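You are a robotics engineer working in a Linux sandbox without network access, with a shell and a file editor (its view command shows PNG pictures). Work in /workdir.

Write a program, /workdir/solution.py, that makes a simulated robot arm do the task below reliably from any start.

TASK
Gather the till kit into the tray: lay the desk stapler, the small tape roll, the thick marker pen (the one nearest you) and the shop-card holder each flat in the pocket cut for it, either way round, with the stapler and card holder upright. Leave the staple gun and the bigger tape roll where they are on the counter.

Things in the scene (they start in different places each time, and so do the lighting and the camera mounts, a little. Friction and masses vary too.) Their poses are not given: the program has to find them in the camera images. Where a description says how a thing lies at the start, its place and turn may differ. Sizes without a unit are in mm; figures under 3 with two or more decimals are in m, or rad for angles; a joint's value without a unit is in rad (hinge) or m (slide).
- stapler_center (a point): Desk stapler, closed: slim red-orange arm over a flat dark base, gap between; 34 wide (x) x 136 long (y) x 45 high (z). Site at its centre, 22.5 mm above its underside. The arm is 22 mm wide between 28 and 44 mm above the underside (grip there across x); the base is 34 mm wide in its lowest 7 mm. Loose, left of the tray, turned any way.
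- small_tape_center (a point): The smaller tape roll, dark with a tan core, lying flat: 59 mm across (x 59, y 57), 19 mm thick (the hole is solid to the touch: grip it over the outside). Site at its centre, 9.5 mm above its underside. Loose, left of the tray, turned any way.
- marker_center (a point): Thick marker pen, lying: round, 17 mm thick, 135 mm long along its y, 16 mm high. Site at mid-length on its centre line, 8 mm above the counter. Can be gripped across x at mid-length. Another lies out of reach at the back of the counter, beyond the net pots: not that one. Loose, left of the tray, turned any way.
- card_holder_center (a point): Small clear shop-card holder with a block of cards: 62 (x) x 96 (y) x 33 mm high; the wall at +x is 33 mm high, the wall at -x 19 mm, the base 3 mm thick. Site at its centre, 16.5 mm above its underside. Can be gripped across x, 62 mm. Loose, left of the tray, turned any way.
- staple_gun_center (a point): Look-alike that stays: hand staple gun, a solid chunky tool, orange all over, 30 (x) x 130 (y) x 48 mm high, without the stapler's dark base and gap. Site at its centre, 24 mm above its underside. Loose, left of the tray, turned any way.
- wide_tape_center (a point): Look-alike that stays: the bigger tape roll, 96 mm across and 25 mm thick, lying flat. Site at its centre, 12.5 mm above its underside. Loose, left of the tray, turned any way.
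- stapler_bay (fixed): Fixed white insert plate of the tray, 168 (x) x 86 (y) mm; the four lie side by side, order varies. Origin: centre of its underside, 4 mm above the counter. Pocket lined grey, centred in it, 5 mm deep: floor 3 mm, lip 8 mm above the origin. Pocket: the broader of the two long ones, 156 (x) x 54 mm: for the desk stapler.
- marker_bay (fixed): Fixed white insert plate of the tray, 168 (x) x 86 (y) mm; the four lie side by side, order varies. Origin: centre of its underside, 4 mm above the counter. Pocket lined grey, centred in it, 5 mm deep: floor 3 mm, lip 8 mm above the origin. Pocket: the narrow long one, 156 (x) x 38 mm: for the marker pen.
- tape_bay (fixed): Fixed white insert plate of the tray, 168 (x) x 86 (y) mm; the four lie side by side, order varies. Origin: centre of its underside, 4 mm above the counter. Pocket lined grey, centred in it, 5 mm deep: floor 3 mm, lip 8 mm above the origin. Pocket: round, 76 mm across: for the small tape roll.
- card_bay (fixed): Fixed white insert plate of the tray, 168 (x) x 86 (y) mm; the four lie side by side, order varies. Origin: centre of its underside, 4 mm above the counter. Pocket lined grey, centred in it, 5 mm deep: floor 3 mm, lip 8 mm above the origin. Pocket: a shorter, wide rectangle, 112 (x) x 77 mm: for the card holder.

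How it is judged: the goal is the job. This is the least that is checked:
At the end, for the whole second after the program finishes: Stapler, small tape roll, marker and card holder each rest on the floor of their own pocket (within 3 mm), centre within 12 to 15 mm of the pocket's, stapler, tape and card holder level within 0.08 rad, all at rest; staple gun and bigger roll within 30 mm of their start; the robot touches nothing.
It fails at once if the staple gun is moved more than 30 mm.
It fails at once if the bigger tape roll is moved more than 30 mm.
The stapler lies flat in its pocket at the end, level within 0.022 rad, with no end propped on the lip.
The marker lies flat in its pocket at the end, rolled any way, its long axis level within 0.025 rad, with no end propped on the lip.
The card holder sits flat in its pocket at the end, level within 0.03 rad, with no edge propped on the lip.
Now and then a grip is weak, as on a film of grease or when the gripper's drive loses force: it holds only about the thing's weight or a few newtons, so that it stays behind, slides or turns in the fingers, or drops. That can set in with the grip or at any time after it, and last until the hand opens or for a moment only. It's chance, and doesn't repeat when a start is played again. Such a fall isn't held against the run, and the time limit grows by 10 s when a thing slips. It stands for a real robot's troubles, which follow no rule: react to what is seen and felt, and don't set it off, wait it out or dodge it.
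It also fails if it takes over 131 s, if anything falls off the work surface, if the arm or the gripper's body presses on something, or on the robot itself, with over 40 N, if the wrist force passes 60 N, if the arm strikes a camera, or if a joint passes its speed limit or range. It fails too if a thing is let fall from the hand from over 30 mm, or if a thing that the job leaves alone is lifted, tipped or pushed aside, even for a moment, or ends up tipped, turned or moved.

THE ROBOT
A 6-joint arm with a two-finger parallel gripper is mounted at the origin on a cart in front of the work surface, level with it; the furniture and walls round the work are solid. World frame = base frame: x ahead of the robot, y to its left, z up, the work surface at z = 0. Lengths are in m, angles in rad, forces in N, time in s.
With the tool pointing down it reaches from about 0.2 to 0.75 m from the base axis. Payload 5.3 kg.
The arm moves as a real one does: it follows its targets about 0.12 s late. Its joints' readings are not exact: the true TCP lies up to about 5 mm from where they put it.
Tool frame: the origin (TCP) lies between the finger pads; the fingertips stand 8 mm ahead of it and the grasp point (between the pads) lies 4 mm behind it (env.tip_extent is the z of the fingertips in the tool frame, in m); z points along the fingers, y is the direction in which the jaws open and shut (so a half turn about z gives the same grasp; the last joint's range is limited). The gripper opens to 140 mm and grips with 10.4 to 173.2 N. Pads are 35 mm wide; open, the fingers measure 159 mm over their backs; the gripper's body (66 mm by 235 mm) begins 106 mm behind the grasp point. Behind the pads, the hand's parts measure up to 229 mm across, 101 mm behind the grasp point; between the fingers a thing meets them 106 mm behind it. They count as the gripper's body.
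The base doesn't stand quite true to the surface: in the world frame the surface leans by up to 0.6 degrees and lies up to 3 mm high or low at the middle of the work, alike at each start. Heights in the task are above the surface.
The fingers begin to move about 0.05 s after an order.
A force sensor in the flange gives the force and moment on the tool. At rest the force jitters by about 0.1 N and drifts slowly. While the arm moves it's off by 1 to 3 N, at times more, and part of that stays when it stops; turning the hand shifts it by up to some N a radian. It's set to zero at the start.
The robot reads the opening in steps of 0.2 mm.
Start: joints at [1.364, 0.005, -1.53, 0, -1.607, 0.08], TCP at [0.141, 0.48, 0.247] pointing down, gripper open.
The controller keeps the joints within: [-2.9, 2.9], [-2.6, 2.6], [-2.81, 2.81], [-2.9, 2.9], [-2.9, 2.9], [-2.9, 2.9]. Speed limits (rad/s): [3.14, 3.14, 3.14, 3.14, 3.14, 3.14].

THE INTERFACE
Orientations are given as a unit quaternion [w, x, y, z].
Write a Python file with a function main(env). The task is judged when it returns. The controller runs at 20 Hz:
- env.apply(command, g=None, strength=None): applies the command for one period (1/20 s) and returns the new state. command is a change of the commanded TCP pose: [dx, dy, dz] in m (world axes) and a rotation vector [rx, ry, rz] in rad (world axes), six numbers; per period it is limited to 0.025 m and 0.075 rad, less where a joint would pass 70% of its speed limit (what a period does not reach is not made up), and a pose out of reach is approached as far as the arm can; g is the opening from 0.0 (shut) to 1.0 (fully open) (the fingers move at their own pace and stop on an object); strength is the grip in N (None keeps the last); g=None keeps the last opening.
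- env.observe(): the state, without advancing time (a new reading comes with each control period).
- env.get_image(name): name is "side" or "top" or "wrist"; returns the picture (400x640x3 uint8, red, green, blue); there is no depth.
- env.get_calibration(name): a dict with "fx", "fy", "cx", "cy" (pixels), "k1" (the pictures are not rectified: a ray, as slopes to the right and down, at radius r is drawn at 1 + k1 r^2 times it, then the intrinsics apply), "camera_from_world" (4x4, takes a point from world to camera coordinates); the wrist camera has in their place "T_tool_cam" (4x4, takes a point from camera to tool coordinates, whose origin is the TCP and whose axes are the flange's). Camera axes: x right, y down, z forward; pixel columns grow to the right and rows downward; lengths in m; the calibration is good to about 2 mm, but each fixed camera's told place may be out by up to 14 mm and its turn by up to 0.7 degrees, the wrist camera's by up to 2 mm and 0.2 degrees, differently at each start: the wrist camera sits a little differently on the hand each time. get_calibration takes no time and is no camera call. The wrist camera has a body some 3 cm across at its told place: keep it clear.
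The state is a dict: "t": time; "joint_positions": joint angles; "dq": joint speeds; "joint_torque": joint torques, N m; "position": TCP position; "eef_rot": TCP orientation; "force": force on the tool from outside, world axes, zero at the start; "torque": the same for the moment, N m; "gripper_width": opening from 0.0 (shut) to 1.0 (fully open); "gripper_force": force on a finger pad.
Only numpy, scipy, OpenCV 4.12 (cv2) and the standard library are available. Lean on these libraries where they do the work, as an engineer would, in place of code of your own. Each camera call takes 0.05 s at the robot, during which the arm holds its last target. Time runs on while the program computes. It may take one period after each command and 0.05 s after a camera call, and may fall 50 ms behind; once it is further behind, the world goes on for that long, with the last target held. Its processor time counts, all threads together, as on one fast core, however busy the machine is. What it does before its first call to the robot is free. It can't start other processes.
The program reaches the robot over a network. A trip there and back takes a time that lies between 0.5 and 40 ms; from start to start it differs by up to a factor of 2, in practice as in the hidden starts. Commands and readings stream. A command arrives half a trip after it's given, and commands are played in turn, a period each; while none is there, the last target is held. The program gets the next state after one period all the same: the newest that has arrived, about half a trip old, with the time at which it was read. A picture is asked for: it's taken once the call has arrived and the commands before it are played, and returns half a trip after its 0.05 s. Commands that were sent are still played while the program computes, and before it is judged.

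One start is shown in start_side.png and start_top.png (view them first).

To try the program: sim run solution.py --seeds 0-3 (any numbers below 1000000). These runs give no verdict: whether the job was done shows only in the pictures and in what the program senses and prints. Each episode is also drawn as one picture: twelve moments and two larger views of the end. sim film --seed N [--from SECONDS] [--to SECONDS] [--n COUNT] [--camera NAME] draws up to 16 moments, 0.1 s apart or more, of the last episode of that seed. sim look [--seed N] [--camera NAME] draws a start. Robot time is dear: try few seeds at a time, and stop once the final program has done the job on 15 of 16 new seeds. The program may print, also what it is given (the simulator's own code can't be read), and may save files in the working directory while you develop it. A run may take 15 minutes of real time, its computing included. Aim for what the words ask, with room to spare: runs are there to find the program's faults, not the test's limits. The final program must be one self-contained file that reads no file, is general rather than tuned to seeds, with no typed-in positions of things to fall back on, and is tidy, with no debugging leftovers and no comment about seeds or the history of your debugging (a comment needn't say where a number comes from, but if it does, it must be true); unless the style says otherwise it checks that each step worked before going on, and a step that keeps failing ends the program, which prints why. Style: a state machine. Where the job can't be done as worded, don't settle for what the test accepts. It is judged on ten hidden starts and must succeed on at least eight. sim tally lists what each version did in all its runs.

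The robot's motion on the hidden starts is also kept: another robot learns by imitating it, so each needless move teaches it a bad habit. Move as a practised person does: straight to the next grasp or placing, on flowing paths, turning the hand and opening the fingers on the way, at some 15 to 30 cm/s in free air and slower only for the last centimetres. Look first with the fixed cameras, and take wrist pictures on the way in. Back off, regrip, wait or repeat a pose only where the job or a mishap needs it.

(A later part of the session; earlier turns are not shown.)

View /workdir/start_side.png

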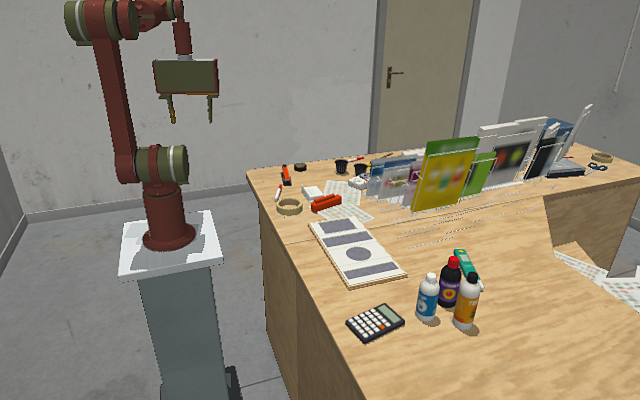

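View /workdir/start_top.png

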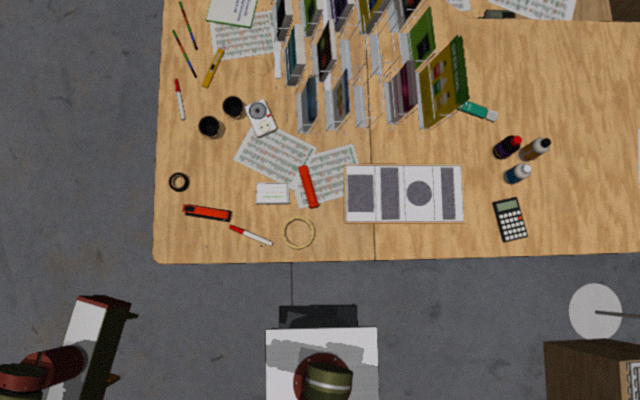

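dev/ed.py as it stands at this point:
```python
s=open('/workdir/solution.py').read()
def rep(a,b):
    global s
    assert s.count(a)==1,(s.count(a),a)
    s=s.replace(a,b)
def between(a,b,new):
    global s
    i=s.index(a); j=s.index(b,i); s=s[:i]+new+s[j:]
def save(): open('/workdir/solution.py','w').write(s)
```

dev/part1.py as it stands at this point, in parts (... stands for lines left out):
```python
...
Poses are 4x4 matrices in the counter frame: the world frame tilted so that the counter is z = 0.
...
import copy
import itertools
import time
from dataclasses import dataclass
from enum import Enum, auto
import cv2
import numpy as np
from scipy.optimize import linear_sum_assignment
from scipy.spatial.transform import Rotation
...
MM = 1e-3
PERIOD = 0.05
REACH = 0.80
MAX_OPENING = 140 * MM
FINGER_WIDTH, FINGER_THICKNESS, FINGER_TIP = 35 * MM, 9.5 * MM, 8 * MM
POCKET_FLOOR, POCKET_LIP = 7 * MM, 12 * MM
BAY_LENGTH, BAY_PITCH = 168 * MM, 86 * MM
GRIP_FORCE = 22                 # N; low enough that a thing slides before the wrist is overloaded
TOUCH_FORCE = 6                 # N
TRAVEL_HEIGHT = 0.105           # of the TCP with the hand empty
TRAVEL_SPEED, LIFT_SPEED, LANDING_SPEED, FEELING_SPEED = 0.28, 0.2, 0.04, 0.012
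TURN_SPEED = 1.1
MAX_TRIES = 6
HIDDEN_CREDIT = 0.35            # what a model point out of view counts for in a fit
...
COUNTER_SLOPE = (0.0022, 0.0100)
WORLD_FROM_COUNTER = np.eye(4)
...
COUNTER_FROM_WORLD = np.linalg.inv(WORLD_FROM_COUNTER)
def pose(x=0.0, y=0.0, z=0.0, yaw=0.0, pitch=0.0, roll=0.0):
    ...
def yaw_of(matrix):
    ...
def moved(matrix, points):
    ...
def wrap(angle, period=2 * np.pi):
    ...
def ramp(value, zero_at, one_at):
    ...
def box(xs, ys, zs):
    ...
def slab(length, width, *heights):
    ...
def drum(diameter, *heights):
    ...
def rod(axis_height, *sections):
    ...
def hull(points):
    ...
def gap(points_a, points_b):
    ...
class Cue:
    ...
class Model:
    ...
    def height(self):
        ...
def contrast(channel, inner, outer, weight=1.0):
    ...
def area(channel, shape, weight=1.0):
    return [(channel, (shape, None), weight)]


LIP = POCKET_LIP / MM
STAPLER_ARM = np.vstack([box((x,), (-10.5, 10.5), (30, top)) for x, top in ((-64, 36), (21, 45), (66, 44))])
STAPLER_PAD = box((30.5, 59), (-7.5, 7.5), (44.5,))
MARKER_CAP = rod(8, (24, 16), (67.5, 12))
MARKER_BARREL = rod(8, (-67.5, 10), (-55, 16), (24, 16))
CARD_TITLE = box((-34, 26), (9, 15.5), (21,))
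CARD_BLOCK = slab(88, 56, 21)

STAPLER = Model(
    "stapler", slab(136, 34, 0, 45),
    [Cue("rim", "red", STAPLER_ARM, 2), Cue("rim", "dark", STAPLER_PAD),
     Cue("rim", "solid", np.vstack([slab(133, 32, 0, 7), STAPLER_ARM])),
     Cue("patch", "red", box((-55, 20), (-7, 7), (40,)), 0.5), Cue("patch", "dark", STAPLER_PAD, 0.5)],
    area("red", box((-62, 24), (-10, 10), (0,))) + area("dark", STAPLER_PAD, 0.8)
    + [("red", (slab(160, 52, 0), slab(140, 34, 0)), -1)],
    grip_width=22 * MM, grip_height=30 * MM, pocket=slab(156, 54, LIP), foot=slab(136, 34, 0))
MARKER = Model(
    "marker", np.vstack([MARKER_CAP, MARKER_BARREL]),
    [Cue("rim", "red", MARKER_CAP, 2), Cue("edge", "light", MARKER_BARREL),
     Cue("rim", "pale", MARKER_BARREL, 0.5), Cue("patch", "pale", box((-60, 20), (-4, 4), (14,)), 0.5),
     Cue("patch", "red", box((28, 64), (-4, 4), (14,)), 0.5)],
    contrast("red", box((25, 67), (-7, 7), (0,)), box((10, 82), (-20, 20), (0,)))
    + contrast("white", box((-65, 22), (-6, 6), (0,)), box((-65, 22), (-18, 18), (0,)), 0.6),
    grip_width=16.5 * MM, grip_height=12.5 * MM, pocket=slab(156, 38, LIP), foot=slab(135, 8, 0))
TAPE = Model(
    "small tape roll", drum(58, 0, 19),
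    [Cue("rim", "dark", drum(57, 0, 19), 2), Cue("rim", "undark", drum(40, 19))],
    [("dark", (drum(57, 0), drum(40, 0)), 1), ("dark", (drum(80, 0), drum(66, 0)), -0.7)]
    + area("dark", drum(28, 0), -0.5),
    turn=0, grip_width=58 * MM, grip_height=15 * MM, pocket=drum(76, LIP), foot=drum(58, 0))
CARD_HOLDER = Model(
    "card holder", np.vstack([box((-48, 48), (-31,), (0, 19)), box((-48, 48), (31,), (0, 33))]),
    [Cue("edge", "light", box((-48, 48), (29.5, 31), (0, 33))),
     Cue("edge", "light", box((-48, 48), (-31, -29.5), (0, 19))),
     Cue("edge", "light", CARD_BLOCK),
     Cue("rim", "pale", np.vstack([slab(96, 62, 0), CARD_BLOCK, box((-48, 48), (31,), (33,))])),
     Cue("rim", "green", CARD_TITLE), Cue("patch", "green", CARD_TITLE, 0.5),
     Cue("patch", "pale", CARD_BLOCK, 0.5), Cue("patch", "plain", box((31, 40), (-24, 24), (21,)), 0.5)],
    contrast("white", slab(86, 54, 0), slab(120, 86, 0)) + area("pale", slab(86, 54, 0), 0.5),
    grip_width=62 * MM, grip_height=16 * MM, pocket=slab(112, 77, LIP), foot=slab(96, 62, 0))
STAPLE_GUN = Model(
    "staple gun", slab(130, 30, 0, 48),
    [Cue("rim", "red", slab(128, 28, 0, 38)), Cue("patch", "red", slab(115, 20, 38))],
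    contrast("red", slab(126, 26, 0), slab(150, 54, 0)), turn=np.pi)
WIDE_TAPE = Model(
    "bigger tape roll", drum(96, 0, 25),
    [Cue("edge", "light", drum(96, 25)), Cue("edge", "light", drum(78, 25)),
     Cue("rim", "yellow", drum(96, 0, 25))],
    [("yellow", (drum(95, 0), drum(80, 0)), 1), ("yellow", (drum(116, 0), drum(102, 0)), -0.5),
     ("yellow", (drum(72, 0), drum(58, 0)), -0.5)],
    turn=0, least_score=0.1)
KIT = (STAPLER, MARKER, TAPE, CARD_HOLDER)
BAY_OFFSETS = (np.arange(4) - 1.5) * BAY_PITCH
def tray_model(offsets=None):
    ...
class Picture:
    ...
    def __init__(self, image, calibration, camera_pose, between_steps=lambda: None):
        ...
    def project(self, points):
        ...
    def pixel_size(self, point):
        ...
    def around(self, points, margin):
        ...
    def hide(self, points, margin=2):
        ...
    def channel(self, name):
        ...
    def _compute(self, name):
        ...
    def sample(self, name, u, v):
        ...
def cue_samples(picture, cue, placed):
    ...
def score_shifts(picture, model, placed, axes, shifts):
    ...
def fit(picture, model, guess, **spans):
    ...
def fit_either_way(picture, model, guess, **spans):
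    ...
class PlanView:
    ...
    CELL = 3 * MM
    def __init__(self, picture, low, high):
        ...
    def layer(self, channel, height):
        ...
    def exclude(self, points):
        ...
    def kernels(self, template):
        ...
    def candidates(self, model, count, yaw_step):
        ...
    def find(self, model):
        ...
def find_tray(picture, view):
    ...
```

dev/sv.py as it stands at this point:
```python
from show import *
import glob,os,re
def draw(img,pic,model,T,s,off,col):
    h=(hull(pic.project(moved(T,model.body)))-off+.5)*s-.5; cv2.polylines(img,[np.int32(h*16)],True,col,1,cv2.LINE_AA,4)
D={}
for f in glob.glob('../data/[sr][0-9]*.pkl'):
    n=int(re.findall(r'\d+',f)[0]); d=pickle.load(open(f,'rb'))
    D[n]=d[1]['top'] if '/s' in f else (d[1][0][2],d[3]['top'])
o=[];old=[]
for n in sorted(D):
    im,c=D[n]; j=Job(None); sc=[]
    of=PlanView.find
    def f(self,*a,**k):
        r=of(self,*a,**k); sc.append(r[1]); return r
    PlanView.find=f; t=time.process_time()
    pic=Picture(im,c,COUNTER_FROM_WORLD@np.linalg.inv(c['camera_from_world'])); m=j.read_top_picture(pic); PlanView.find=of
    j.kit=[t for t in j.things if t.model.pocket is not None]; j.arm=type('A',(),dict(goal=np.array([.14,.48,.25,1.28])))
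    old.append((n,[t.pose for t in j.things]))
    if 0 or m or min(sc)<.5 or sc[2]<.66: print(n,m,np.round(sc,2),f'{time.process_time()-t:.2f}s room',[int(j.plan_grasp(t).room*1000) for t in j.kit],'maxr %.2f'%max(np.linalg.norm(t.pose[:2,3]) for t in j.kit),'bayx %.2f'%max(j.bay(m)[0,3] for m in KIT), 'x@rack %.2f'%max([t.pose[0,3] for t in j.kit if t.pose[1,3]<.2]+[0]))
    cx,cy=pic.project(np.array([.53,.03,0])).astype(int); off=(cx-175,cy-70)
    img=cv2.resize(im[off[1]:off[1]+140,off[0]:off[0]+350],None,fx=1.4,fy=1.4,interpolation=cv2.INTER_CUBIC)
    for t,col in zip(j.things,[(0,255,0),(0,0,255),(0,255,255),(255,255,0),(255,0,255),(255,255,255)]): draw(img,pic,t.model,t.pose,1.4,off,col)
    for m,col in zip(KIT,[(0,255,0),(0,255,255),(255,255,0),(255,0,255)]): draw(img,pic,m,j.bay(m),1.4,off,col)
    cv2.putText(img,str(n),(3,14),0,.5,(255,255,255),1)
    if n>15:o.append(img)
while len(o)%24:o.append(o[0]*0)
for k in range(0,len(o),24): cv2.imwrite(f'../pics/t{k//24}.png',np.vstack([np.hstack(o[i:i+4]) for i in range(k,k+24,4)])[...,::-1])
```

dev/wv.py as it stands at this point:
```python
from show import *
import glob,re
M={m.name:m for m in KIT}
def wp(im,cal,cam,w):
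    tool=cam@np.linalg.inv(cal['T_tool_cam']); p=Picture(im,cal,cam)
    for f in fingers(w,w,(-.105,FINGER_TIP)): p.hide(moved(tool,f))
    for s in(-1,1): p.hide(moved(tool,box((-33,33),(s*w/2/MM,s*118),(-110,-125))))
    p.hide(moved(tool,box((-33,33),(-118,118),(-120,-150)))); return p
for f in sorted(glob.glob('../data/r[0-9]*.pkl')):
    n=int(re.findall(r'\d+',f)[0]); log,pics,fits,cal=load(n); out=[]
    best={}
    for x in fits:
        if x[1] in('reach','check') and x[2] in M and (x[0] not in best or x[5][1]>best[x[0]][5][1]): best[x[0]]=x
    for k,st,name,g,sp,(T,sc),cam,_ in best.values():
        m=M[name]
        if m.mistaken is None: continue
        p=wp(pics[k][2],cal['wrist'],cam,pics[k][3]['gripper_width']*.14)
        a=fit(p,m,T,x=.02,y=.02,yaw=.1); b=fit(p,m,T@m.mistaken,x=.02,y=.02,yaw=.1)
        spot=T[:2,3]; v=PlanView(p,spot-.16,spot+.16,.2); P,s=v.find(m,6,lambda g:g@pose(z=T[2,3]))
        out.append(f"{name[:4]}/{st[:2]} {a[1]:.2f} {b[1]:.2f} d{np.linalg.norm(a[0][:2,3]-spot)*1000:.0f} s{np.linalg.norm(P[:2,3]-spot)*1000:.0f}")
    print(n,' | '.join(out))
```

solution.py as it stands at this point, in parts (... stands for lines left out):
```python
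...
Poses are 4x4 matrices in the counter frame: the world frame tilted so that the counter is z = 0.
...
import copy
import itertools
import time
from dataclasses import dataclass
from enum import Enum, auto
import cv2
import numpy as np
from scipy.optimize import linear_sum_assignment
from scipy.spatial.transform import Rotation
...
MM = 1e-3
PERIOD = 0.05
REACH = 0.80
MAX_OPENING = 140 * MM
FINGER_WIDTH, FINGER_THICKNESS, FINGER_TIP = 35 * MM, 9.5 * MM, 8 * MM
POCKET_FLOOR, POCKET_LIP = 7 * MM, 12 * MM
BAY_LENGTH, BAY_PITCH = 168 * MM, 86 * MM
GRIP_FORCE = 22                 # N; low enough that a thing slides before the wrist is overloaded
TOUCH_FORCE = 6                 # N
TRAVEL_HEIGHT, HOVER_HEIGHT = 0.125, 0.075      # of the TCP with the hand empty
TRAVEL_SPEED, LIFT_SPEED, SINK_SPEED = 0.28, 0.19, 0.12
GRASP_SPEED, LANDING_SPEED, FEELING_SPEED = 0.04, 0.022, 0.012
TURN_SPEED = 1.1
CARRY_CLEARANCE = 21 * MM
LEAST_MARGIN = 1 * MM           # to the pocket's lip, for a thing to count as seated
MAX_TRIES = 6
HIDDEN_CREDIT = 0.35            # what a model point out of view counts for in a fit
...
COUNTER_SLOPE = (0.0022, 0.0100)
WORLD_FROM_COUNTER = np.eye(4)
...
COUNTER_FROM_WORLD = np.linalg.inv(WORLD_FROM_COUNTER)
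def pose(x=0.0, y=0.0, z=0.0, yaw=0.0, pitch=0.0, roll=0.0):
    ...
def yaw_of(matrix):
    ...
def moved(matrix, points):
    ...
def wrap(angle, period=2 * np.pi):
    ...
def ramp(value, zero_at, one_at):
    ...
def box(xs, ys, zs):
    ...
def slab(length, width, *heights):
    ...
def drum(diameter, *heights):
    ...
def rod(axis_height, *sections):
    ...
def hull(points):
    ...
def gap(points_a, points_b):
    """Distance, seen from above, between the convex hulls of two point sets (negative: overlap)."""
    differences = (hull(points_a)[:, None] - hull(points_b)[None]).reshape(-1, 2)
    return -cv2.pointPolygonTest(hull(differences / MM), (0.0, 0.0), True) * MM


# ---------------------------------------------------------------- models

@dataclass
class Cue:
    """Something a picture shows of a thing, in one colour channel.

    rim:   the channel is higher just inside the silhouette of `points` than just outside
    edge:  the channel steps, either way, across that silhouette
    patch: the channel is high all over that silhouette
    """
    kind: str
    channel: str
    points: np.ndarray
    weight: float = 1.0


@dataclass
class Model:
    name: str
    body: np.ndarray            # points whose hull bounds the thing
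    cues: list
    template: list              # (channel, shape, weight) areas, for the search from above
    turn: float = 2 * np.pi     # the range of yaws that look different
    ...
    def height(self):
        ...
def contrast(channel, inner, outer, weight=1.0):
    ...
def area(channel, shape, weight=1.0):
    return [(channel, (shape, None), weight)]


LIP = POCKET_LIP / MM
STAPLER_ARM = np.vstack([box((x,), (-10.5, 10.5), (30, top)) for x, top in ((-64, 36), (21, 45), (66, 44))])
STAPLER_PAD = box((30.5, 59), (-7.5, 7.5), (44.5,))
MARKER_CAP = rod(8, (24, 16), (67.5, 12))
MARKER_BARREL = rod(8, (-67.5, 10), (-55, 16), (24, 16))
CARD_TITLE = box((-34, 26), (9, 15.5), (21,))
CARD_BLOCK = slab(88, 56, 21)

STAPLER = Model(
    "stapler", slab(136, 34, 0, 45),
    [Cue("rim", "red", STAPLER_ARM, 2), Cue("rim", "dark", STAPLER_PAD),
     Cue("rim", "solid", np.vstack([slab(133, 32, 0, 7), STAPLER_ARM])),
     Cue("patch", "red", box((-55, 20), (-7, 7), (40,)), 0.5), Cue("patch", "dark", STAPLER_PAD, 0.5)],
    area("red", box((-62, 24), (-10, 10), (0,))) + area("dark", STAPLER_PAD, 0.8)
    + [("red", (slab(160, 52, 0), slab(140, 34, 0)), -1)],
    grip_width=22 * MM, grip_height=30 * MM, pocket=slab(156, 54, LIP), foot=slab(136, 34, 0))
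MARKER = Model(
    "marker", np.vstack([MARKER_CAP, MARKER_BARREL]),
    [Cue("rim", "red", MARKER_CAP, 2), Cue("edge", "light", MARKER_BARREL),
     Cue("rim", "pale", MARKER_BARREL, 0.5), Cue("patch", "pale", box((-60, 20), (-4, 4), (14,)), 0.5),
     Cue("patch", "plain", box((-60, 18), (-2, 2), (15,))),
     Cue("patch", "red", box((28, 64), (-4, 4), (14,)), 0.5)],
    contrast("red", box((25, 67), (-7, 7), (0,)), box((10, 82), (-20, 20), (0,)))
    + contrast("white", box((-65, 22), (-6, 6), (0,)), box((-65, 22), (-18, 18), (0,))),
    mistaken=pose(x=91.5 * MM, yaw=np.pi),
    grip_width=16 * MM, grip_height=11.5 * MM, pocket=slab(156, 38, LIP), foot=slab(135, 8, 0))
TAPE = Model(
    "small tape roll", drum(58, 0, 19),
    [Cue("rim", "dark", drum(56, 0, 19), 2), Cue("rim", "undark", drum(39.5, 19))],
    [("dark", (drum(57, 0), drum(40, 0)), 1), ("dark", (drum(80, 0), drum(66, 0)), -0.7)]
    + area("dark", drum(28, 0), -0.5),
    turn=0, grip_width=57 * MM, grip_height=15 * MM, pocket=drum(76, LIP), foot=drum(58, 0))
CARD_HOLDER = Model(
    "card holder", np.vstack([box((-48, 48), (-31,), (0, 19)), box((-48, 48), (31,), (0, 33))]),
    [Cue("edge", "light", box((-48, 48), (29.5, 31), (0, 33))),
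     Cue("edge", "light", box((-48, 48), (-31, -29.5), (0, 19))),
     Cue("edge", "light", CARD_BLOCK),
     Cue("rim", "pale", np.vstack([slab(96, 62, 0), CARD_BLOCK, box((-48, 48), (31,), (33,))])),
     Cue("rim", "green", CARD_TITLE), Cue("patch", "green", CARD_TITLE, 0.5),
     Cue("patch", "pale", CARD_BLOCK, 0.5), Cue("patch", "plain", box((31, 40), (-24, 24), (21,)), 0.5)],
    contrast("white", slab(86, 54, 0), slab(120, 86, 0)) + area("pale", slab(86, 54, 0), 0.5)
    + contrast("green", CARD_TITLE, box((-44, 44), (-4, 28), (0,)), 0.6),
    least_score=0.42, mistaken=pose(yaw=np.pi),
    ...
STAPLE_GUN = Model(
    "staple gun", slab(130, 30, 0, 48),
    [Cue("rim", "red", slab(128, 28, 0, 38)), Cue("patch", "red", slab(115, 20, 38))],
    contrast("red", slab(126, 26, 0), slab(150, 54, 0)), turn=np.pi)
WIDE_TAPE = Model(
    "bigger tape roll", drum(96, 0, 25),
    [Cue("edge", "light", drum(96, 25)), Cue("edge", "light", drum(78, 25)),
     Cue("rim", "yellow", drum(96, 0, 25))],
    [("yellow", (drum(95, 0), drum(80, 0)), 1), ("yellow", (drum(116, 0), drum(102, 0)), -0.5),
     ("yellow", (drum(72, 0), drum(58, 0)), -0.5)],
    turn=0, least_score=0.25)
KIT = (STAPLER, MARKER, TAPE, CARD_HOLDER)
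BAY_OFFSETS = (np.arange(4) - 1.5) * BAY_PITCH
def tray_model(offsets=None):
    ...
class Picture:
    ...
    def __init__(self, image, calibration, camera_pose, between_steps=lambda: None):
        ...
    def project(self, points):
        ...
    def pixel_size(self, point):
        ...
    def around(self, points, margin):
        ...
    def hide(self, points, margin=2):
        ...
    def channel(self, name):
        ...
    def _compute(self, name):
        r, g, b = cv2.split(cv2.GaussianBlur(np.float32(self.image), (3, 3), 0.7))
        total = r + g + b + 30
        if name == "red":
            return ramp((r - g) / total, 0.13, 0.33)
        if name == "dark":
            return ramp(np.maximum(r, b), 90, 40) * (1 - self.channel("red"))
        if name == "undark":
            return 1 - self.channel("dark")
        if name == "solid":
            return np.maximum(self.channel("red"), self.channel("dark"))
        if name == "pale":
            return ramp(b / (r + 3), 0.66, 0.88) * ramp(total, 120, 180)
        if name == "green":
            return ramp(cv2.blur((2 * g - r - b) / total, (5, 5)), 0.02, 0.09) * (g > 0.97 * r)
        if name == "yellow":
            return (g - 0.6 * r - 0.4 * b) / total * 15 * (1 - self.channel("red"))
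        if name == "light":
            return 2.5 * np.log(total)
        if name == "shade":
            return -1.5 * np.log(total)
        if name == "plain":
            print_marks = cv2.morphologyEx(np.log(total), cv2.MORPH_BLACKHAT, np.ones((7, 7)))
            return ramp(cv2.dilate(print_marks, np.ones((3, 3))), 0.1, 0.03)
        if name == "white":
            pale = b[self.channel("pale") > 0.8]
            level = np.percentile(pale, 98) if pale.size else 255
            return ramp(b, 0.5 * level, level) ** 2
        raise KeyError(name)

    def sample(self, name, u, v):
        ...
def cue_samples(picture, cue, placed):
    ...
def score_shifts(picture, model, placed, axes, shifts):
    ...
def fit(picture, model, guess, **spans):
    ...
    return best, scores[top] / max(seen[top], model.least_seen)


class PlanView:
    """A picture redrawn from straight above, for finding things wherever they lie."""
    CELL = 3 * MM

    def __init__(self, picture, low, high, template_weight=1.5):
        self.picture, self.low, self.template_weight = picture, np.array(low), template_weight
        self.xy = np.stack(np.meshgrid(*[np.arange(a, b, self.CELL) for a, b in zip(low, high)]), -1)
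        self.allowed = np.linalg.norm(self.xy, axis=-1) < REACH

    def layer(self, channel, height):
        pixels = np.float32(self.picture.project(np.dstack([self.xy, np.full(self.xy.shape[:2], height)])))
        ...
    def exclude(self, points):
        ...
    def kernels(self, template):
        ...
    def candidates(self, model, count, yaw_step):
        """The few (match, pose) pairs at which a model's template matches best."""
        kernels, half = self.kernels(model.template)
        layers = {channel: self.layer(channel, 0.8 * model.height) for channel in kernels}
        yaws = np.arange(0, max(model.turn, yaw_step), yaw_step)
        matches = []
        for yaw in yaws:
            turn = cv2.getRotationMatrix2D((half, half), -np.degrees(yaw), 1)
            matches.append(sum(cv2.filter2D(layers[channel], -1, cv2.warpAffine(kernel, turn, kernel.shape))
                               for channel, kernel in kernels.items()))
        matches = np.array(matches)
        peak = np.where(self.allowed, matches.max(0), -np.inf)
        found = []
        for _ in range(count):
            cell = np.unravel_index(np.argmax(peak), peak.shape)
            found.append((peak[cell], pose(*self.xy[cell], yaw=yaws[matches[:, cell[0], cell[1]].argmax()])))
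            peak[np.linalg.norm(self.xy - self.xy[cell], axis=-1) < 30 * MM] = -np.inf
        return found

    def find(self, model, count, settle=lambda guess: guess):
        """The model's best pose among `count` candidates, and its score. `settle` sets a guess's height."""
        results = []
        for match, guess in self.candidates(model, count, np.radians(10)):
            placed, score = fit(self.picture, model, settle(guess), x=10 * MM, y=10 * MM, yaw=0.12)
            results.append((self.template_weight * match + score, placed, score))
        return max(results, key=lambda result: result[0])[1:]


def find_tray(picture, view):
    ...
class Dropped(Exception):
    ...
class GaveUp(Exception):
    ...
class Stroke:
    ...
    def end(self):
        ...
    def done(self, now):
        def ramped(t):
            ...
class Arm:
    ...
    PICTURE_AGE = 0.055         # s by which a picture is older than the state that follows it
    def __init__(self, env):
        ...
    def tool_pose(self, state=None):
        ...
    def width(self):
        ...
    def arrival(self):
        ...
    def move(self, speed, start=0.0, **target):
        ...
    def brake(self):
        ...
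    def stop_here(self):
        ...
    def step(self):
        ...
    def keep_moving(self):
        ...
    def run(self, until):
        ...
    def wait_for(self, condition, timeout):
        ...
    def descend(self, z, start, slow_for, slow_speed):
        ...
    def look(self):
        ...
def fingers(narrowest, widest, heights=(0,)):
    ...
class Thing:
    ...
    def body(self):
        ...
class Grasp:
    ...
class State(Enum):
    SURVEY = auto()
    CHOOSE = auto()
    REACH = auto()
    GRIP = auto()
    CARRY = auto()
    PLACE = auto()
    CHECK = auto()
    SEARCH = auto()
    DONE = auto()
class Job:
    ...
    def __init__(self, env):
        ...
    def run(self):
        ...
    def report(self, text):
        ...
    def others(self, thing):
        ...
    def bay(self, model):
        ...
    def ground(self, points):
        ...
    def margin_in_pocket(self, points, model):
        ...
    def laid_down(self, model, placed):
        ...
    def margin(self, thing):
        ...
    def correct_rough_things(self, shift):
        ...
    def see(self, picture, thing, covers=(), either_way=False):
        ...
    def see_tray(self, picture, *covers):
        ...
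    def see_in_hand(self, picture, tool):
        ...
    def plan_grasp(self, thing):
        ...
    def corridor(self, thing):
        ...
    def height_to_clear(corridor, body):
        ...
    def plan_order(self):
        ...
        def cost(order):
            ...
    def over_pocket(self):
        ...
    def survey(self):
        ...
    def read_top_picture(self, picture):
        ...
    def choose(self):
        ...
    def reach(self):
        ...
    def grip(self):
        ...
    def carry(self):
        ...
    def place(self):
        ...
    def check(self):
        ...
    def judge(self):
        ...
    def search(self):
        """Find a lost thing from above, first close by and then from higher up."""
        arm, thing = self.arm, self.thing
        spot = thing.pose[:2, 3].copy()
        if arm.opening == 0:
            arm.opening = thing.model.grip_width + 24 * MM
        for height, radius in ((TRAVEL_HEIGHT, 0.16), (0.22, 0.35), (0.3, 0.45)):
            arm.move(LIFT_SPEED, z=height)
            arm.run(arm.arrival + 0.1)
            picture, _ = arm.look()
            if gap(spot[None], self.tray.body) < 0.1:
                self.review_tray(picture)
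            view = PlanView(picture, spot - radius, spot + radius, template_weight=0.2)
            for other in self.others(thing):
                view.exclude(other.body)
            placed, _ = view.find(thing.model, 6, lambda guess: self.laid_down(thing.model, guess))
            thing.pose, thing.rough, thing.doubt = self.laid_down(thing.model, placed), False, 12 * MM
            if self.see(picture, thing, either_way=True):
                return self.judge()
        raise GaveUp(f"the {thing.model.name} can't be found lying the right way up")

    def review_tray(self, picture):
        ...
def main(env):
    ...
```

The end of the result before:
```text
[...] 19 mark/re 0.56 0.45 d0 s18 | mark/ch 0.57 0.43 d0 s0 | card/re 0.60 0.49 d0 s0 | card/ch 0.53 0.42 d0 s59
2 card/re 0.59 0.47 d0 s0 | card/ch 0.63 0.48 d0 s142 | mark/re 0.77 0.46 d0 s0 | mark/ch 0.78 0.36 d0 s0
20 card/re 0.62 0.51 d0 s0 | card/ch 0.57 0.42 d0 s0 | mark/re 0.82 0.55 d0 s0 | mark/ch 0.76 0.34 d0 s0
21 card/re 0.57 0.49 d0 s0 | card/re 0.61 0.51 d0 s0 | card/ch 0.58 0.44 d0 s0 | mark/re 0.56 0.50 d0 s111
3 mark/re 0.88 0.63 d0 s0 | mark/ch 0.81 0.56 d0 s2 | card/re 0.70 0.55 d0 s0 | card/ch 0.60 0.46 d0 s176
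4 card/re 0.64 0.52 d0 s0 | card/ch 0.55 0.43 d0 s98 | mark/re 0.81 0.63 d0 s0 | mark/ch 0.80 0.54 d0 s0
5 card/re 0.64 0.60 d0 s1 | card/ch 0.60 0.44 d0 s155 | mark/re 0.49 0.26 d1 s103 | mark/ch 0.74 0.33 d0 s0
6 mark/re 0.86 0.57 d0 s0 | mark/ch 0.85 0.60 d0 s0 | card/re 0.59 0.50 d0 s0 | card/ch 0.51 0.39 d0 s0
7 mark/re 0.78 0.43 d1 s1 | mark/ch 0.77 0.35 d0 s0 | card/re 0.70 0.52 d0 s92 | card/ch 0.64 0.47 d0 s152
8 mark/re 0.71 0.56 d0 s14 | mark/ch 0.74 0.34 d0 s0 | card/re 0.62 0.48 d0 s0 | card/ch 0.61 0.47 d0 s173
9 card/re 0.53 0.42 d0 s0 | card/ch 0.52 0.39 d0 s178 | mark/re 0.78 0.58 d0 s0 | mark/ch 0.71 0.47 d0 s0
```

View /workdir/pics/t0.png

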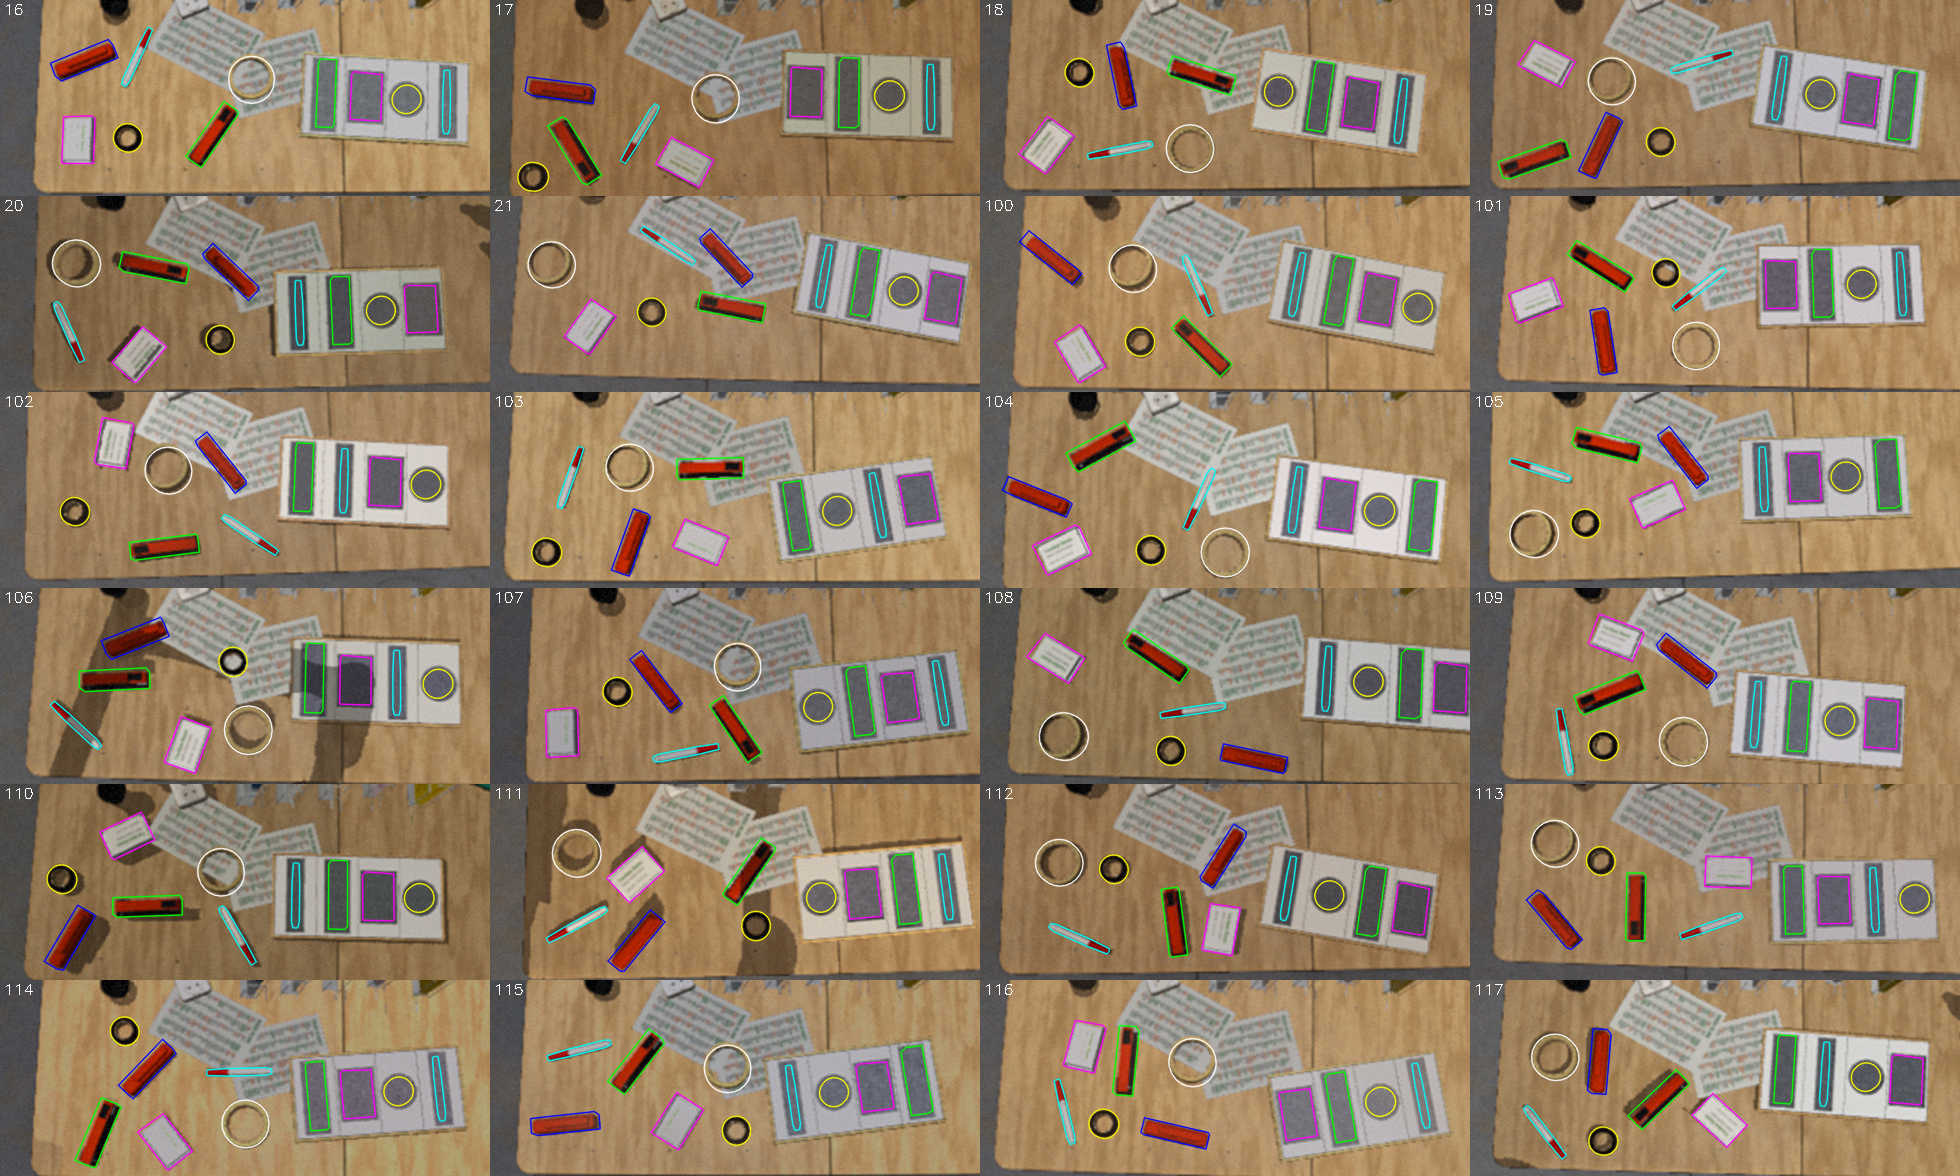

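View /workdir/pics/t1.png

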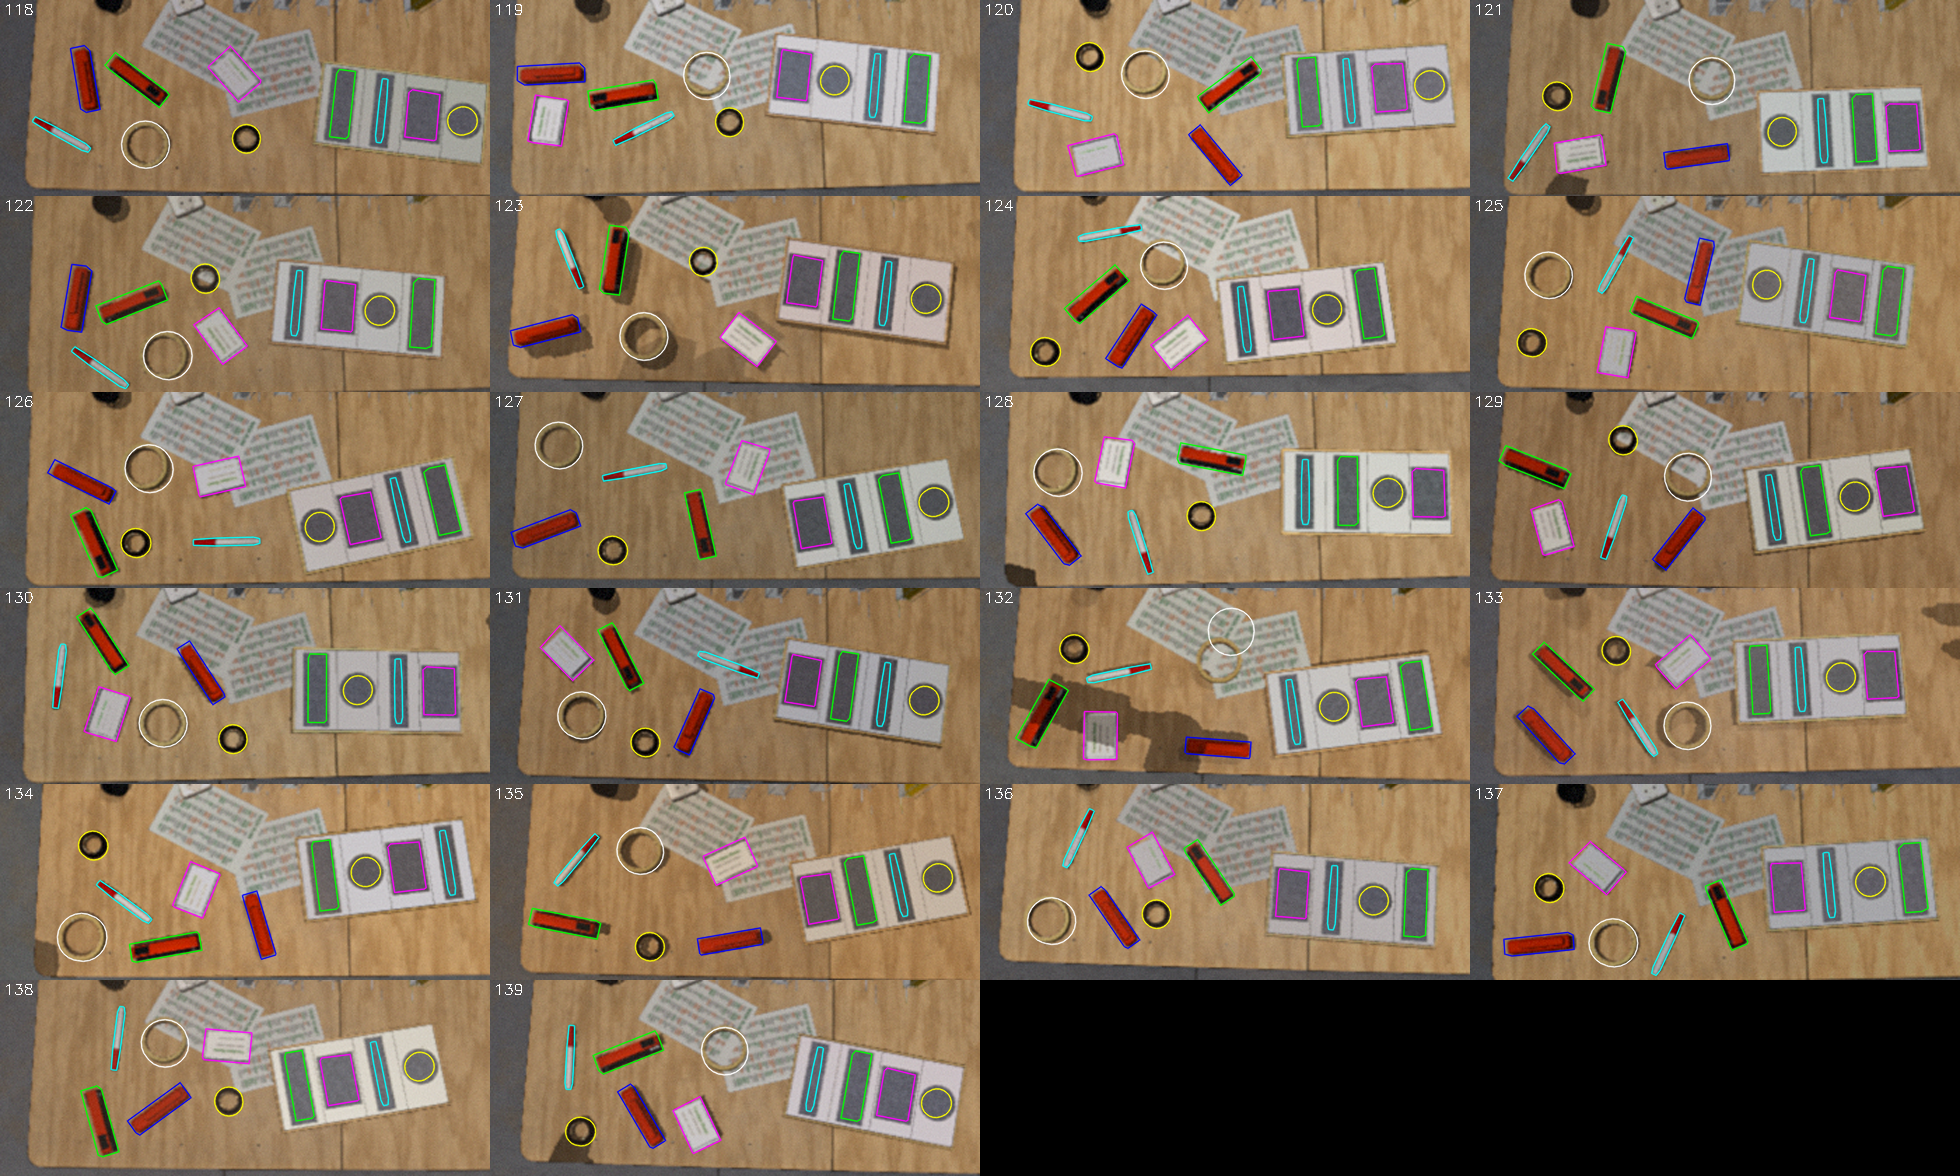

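```bash
cd /workdir/dev; python3 - <<'E'
from ed import *
rep('''area("pale", slab(86, 54, 0), 0.5)
    + contrast("green", CARD_TITLE, box((-44, 44), (-4, 28), (0,)), 0.6),
''','''area("pale", slab(86, 54, 0), 0.5),
    close_template=contrast("green", CARD_TITLE, box((-44, 44), (-24, 28), (0,)))
    + area("pale", slab(86, 54, 0), 0.3) + area("plain", slab(86, 54, 0), 0.5),
''')
rep("    turn: float = 2","    close_template: list = None     # takes its place in wrist pictures, where the hand casts shadows\n    turn: float = 2")
rep("return (g - 0.6 * r - 0.4 * b) / total * 15 * (1 - self.channel(\"red\"))","return ramp((g - 0.6 * r - 0.4 * b) / total, -0.03, 0.04) * (1 - self.channel(\"pale\"))")
rep("low, high, template_weight=1.5):\n        self.picture, self.low, self.template_weight = picture, np.array(low), template_weight","low, high, close_up=False):\n        self.picture, self.low, self.close_up = picture, np.array(low), close_up")
rep("self.kernels(model.template)","self.kernels((self.close_up and model.close_template) or model.template)")
rep("self.template_weight * match + score","(0.2 if self.close_up else 1.5) * match + score")
rep("template_weight=0.2)","close_up=True)")
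save()
E
sed -i 's/spot+.16,.2)/spot+.16,True)/; s/        out.append(f"{name/        p.hide(moved(T,m.body),4); fs=PlanView(p,spot-.25,spot+.25,True).find(m,6)[1]\n        if m is CARD_HOLDER: out.append(f"F{fs:.2f} {name/' wv.py; python3 wv.py; cat > cmp.py <<'E'
exec(open('sv.py').read().replace("if 0 or m or min(sc)<.5 or sc[2]<.66","if m or n==132 or sc[-1]<.42"))
E
python3 cmp.py
```

View /workdir/pics/t1.png

```text
0 F0.33 card/re 0.42 0.44 d0 s132 | F0.49 card/ch 0.61 0.45 d0 s0
1 F0.42 card/re 0.62 0.41 d0 s0 | F0.39 card/ch 0.57 0.43 d0 s0
10 F0.43 card/re 0.57 0.40 d0 s0 | F0.44 card/ch 0.62 0.46 d0 s0
11 F0.27 card/re 0.66 0.53 d0 s0 | F0.28 card/re 0.63 0.50 d0 s0 | F0.42 card/ch 0.53 0.43 d0 s0
12 F0.35 card/re 0.63 0.51 d0 s0 | F0.42 card/ch 0.59 0.42 d0 s0
13 F0.41 card/re 0.65 0.50 d0 s0 | F0.44 card/ch 0.55 0.42 d0 s0
14 F0.25 card/re 0.62 0.51 d0 s0 | F0.44 card/ch 0.52 0.43 d0 s0
15 F0.30 card/re 0.59 0.47 d0 s0 | F0.42 card/ch 0.51 0.40 d0 s0
16 F0.30 card/re 0.58 0.52 d0 s0 | F0.42 card/ch 0.56 0.42 d0 s0
17 F0.46 card/re 0.69 0.50 d0 s1 | F0.51 card/re 0.69 0.53 d0 s0 | F0.44 card/ch 0.61 0.45 d0 s0
18 F0.31 card/re 0.71 0.52 d0 s0 | F0.34 card/ch 0.57 0.43 d0 s0
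19 F0.25 card/re 0.60 0.49 d0 s0 | F0.41 card/ch 0.53 0.42 d0 s0
2 F0.44 card/re 0.59 0.47 d0 s1 | F0.47 card/ch 0.63 0.48 d0 s0
20 F0.35 card/re 0.62 0.51 d0 s0 | F0.49 card/ch 0.57 0.42 d0 s0
21 F0.38 card/re 0.57 0.49 d0 s0 | F0.38 card/re 0.61 0.51 d0 s0 | F0.49 card/ch 0.58 0.44 d0 s0
3 F0.33 card/re 0.70 0.55 d0 s0 | F0.38 card/ch 0.60 0.46 d0 s0
4 F0.23 card/re 0.64 0.52 d0 s0 | F0.40 card/ch 0.55 0.43 d0 s2
5 F0.39 card/re 0.64 0.60 d0 s157 | F0.41 card/ch 0.60 0.44 d0 s0
6 F0.43 card/re 0.59 0.50 d0 s0 | F0.48 card/ch 0.51 0.39 d0 s0
7 F0.43 card/re 0.70 0.52 d0 s0 | F0.47 card/ch 0.64 0.47 d0 s0
8 F0.29 card/re 0.62 0.48 d0 s0 | F0.38 card/ch 0.61 0.47 d0 s0
9 F0.37 card/re 0.53 0.42 d0 s0 | F0.43 card/ch 0.52 0.39 d0 s0
132 None [0.83 0.95 0.91 0.91 0.52 0.57] 1.02s room [1000, 54, 41, 1000] maxr 0.70 bayx 0.52 x@rack 0.00
```

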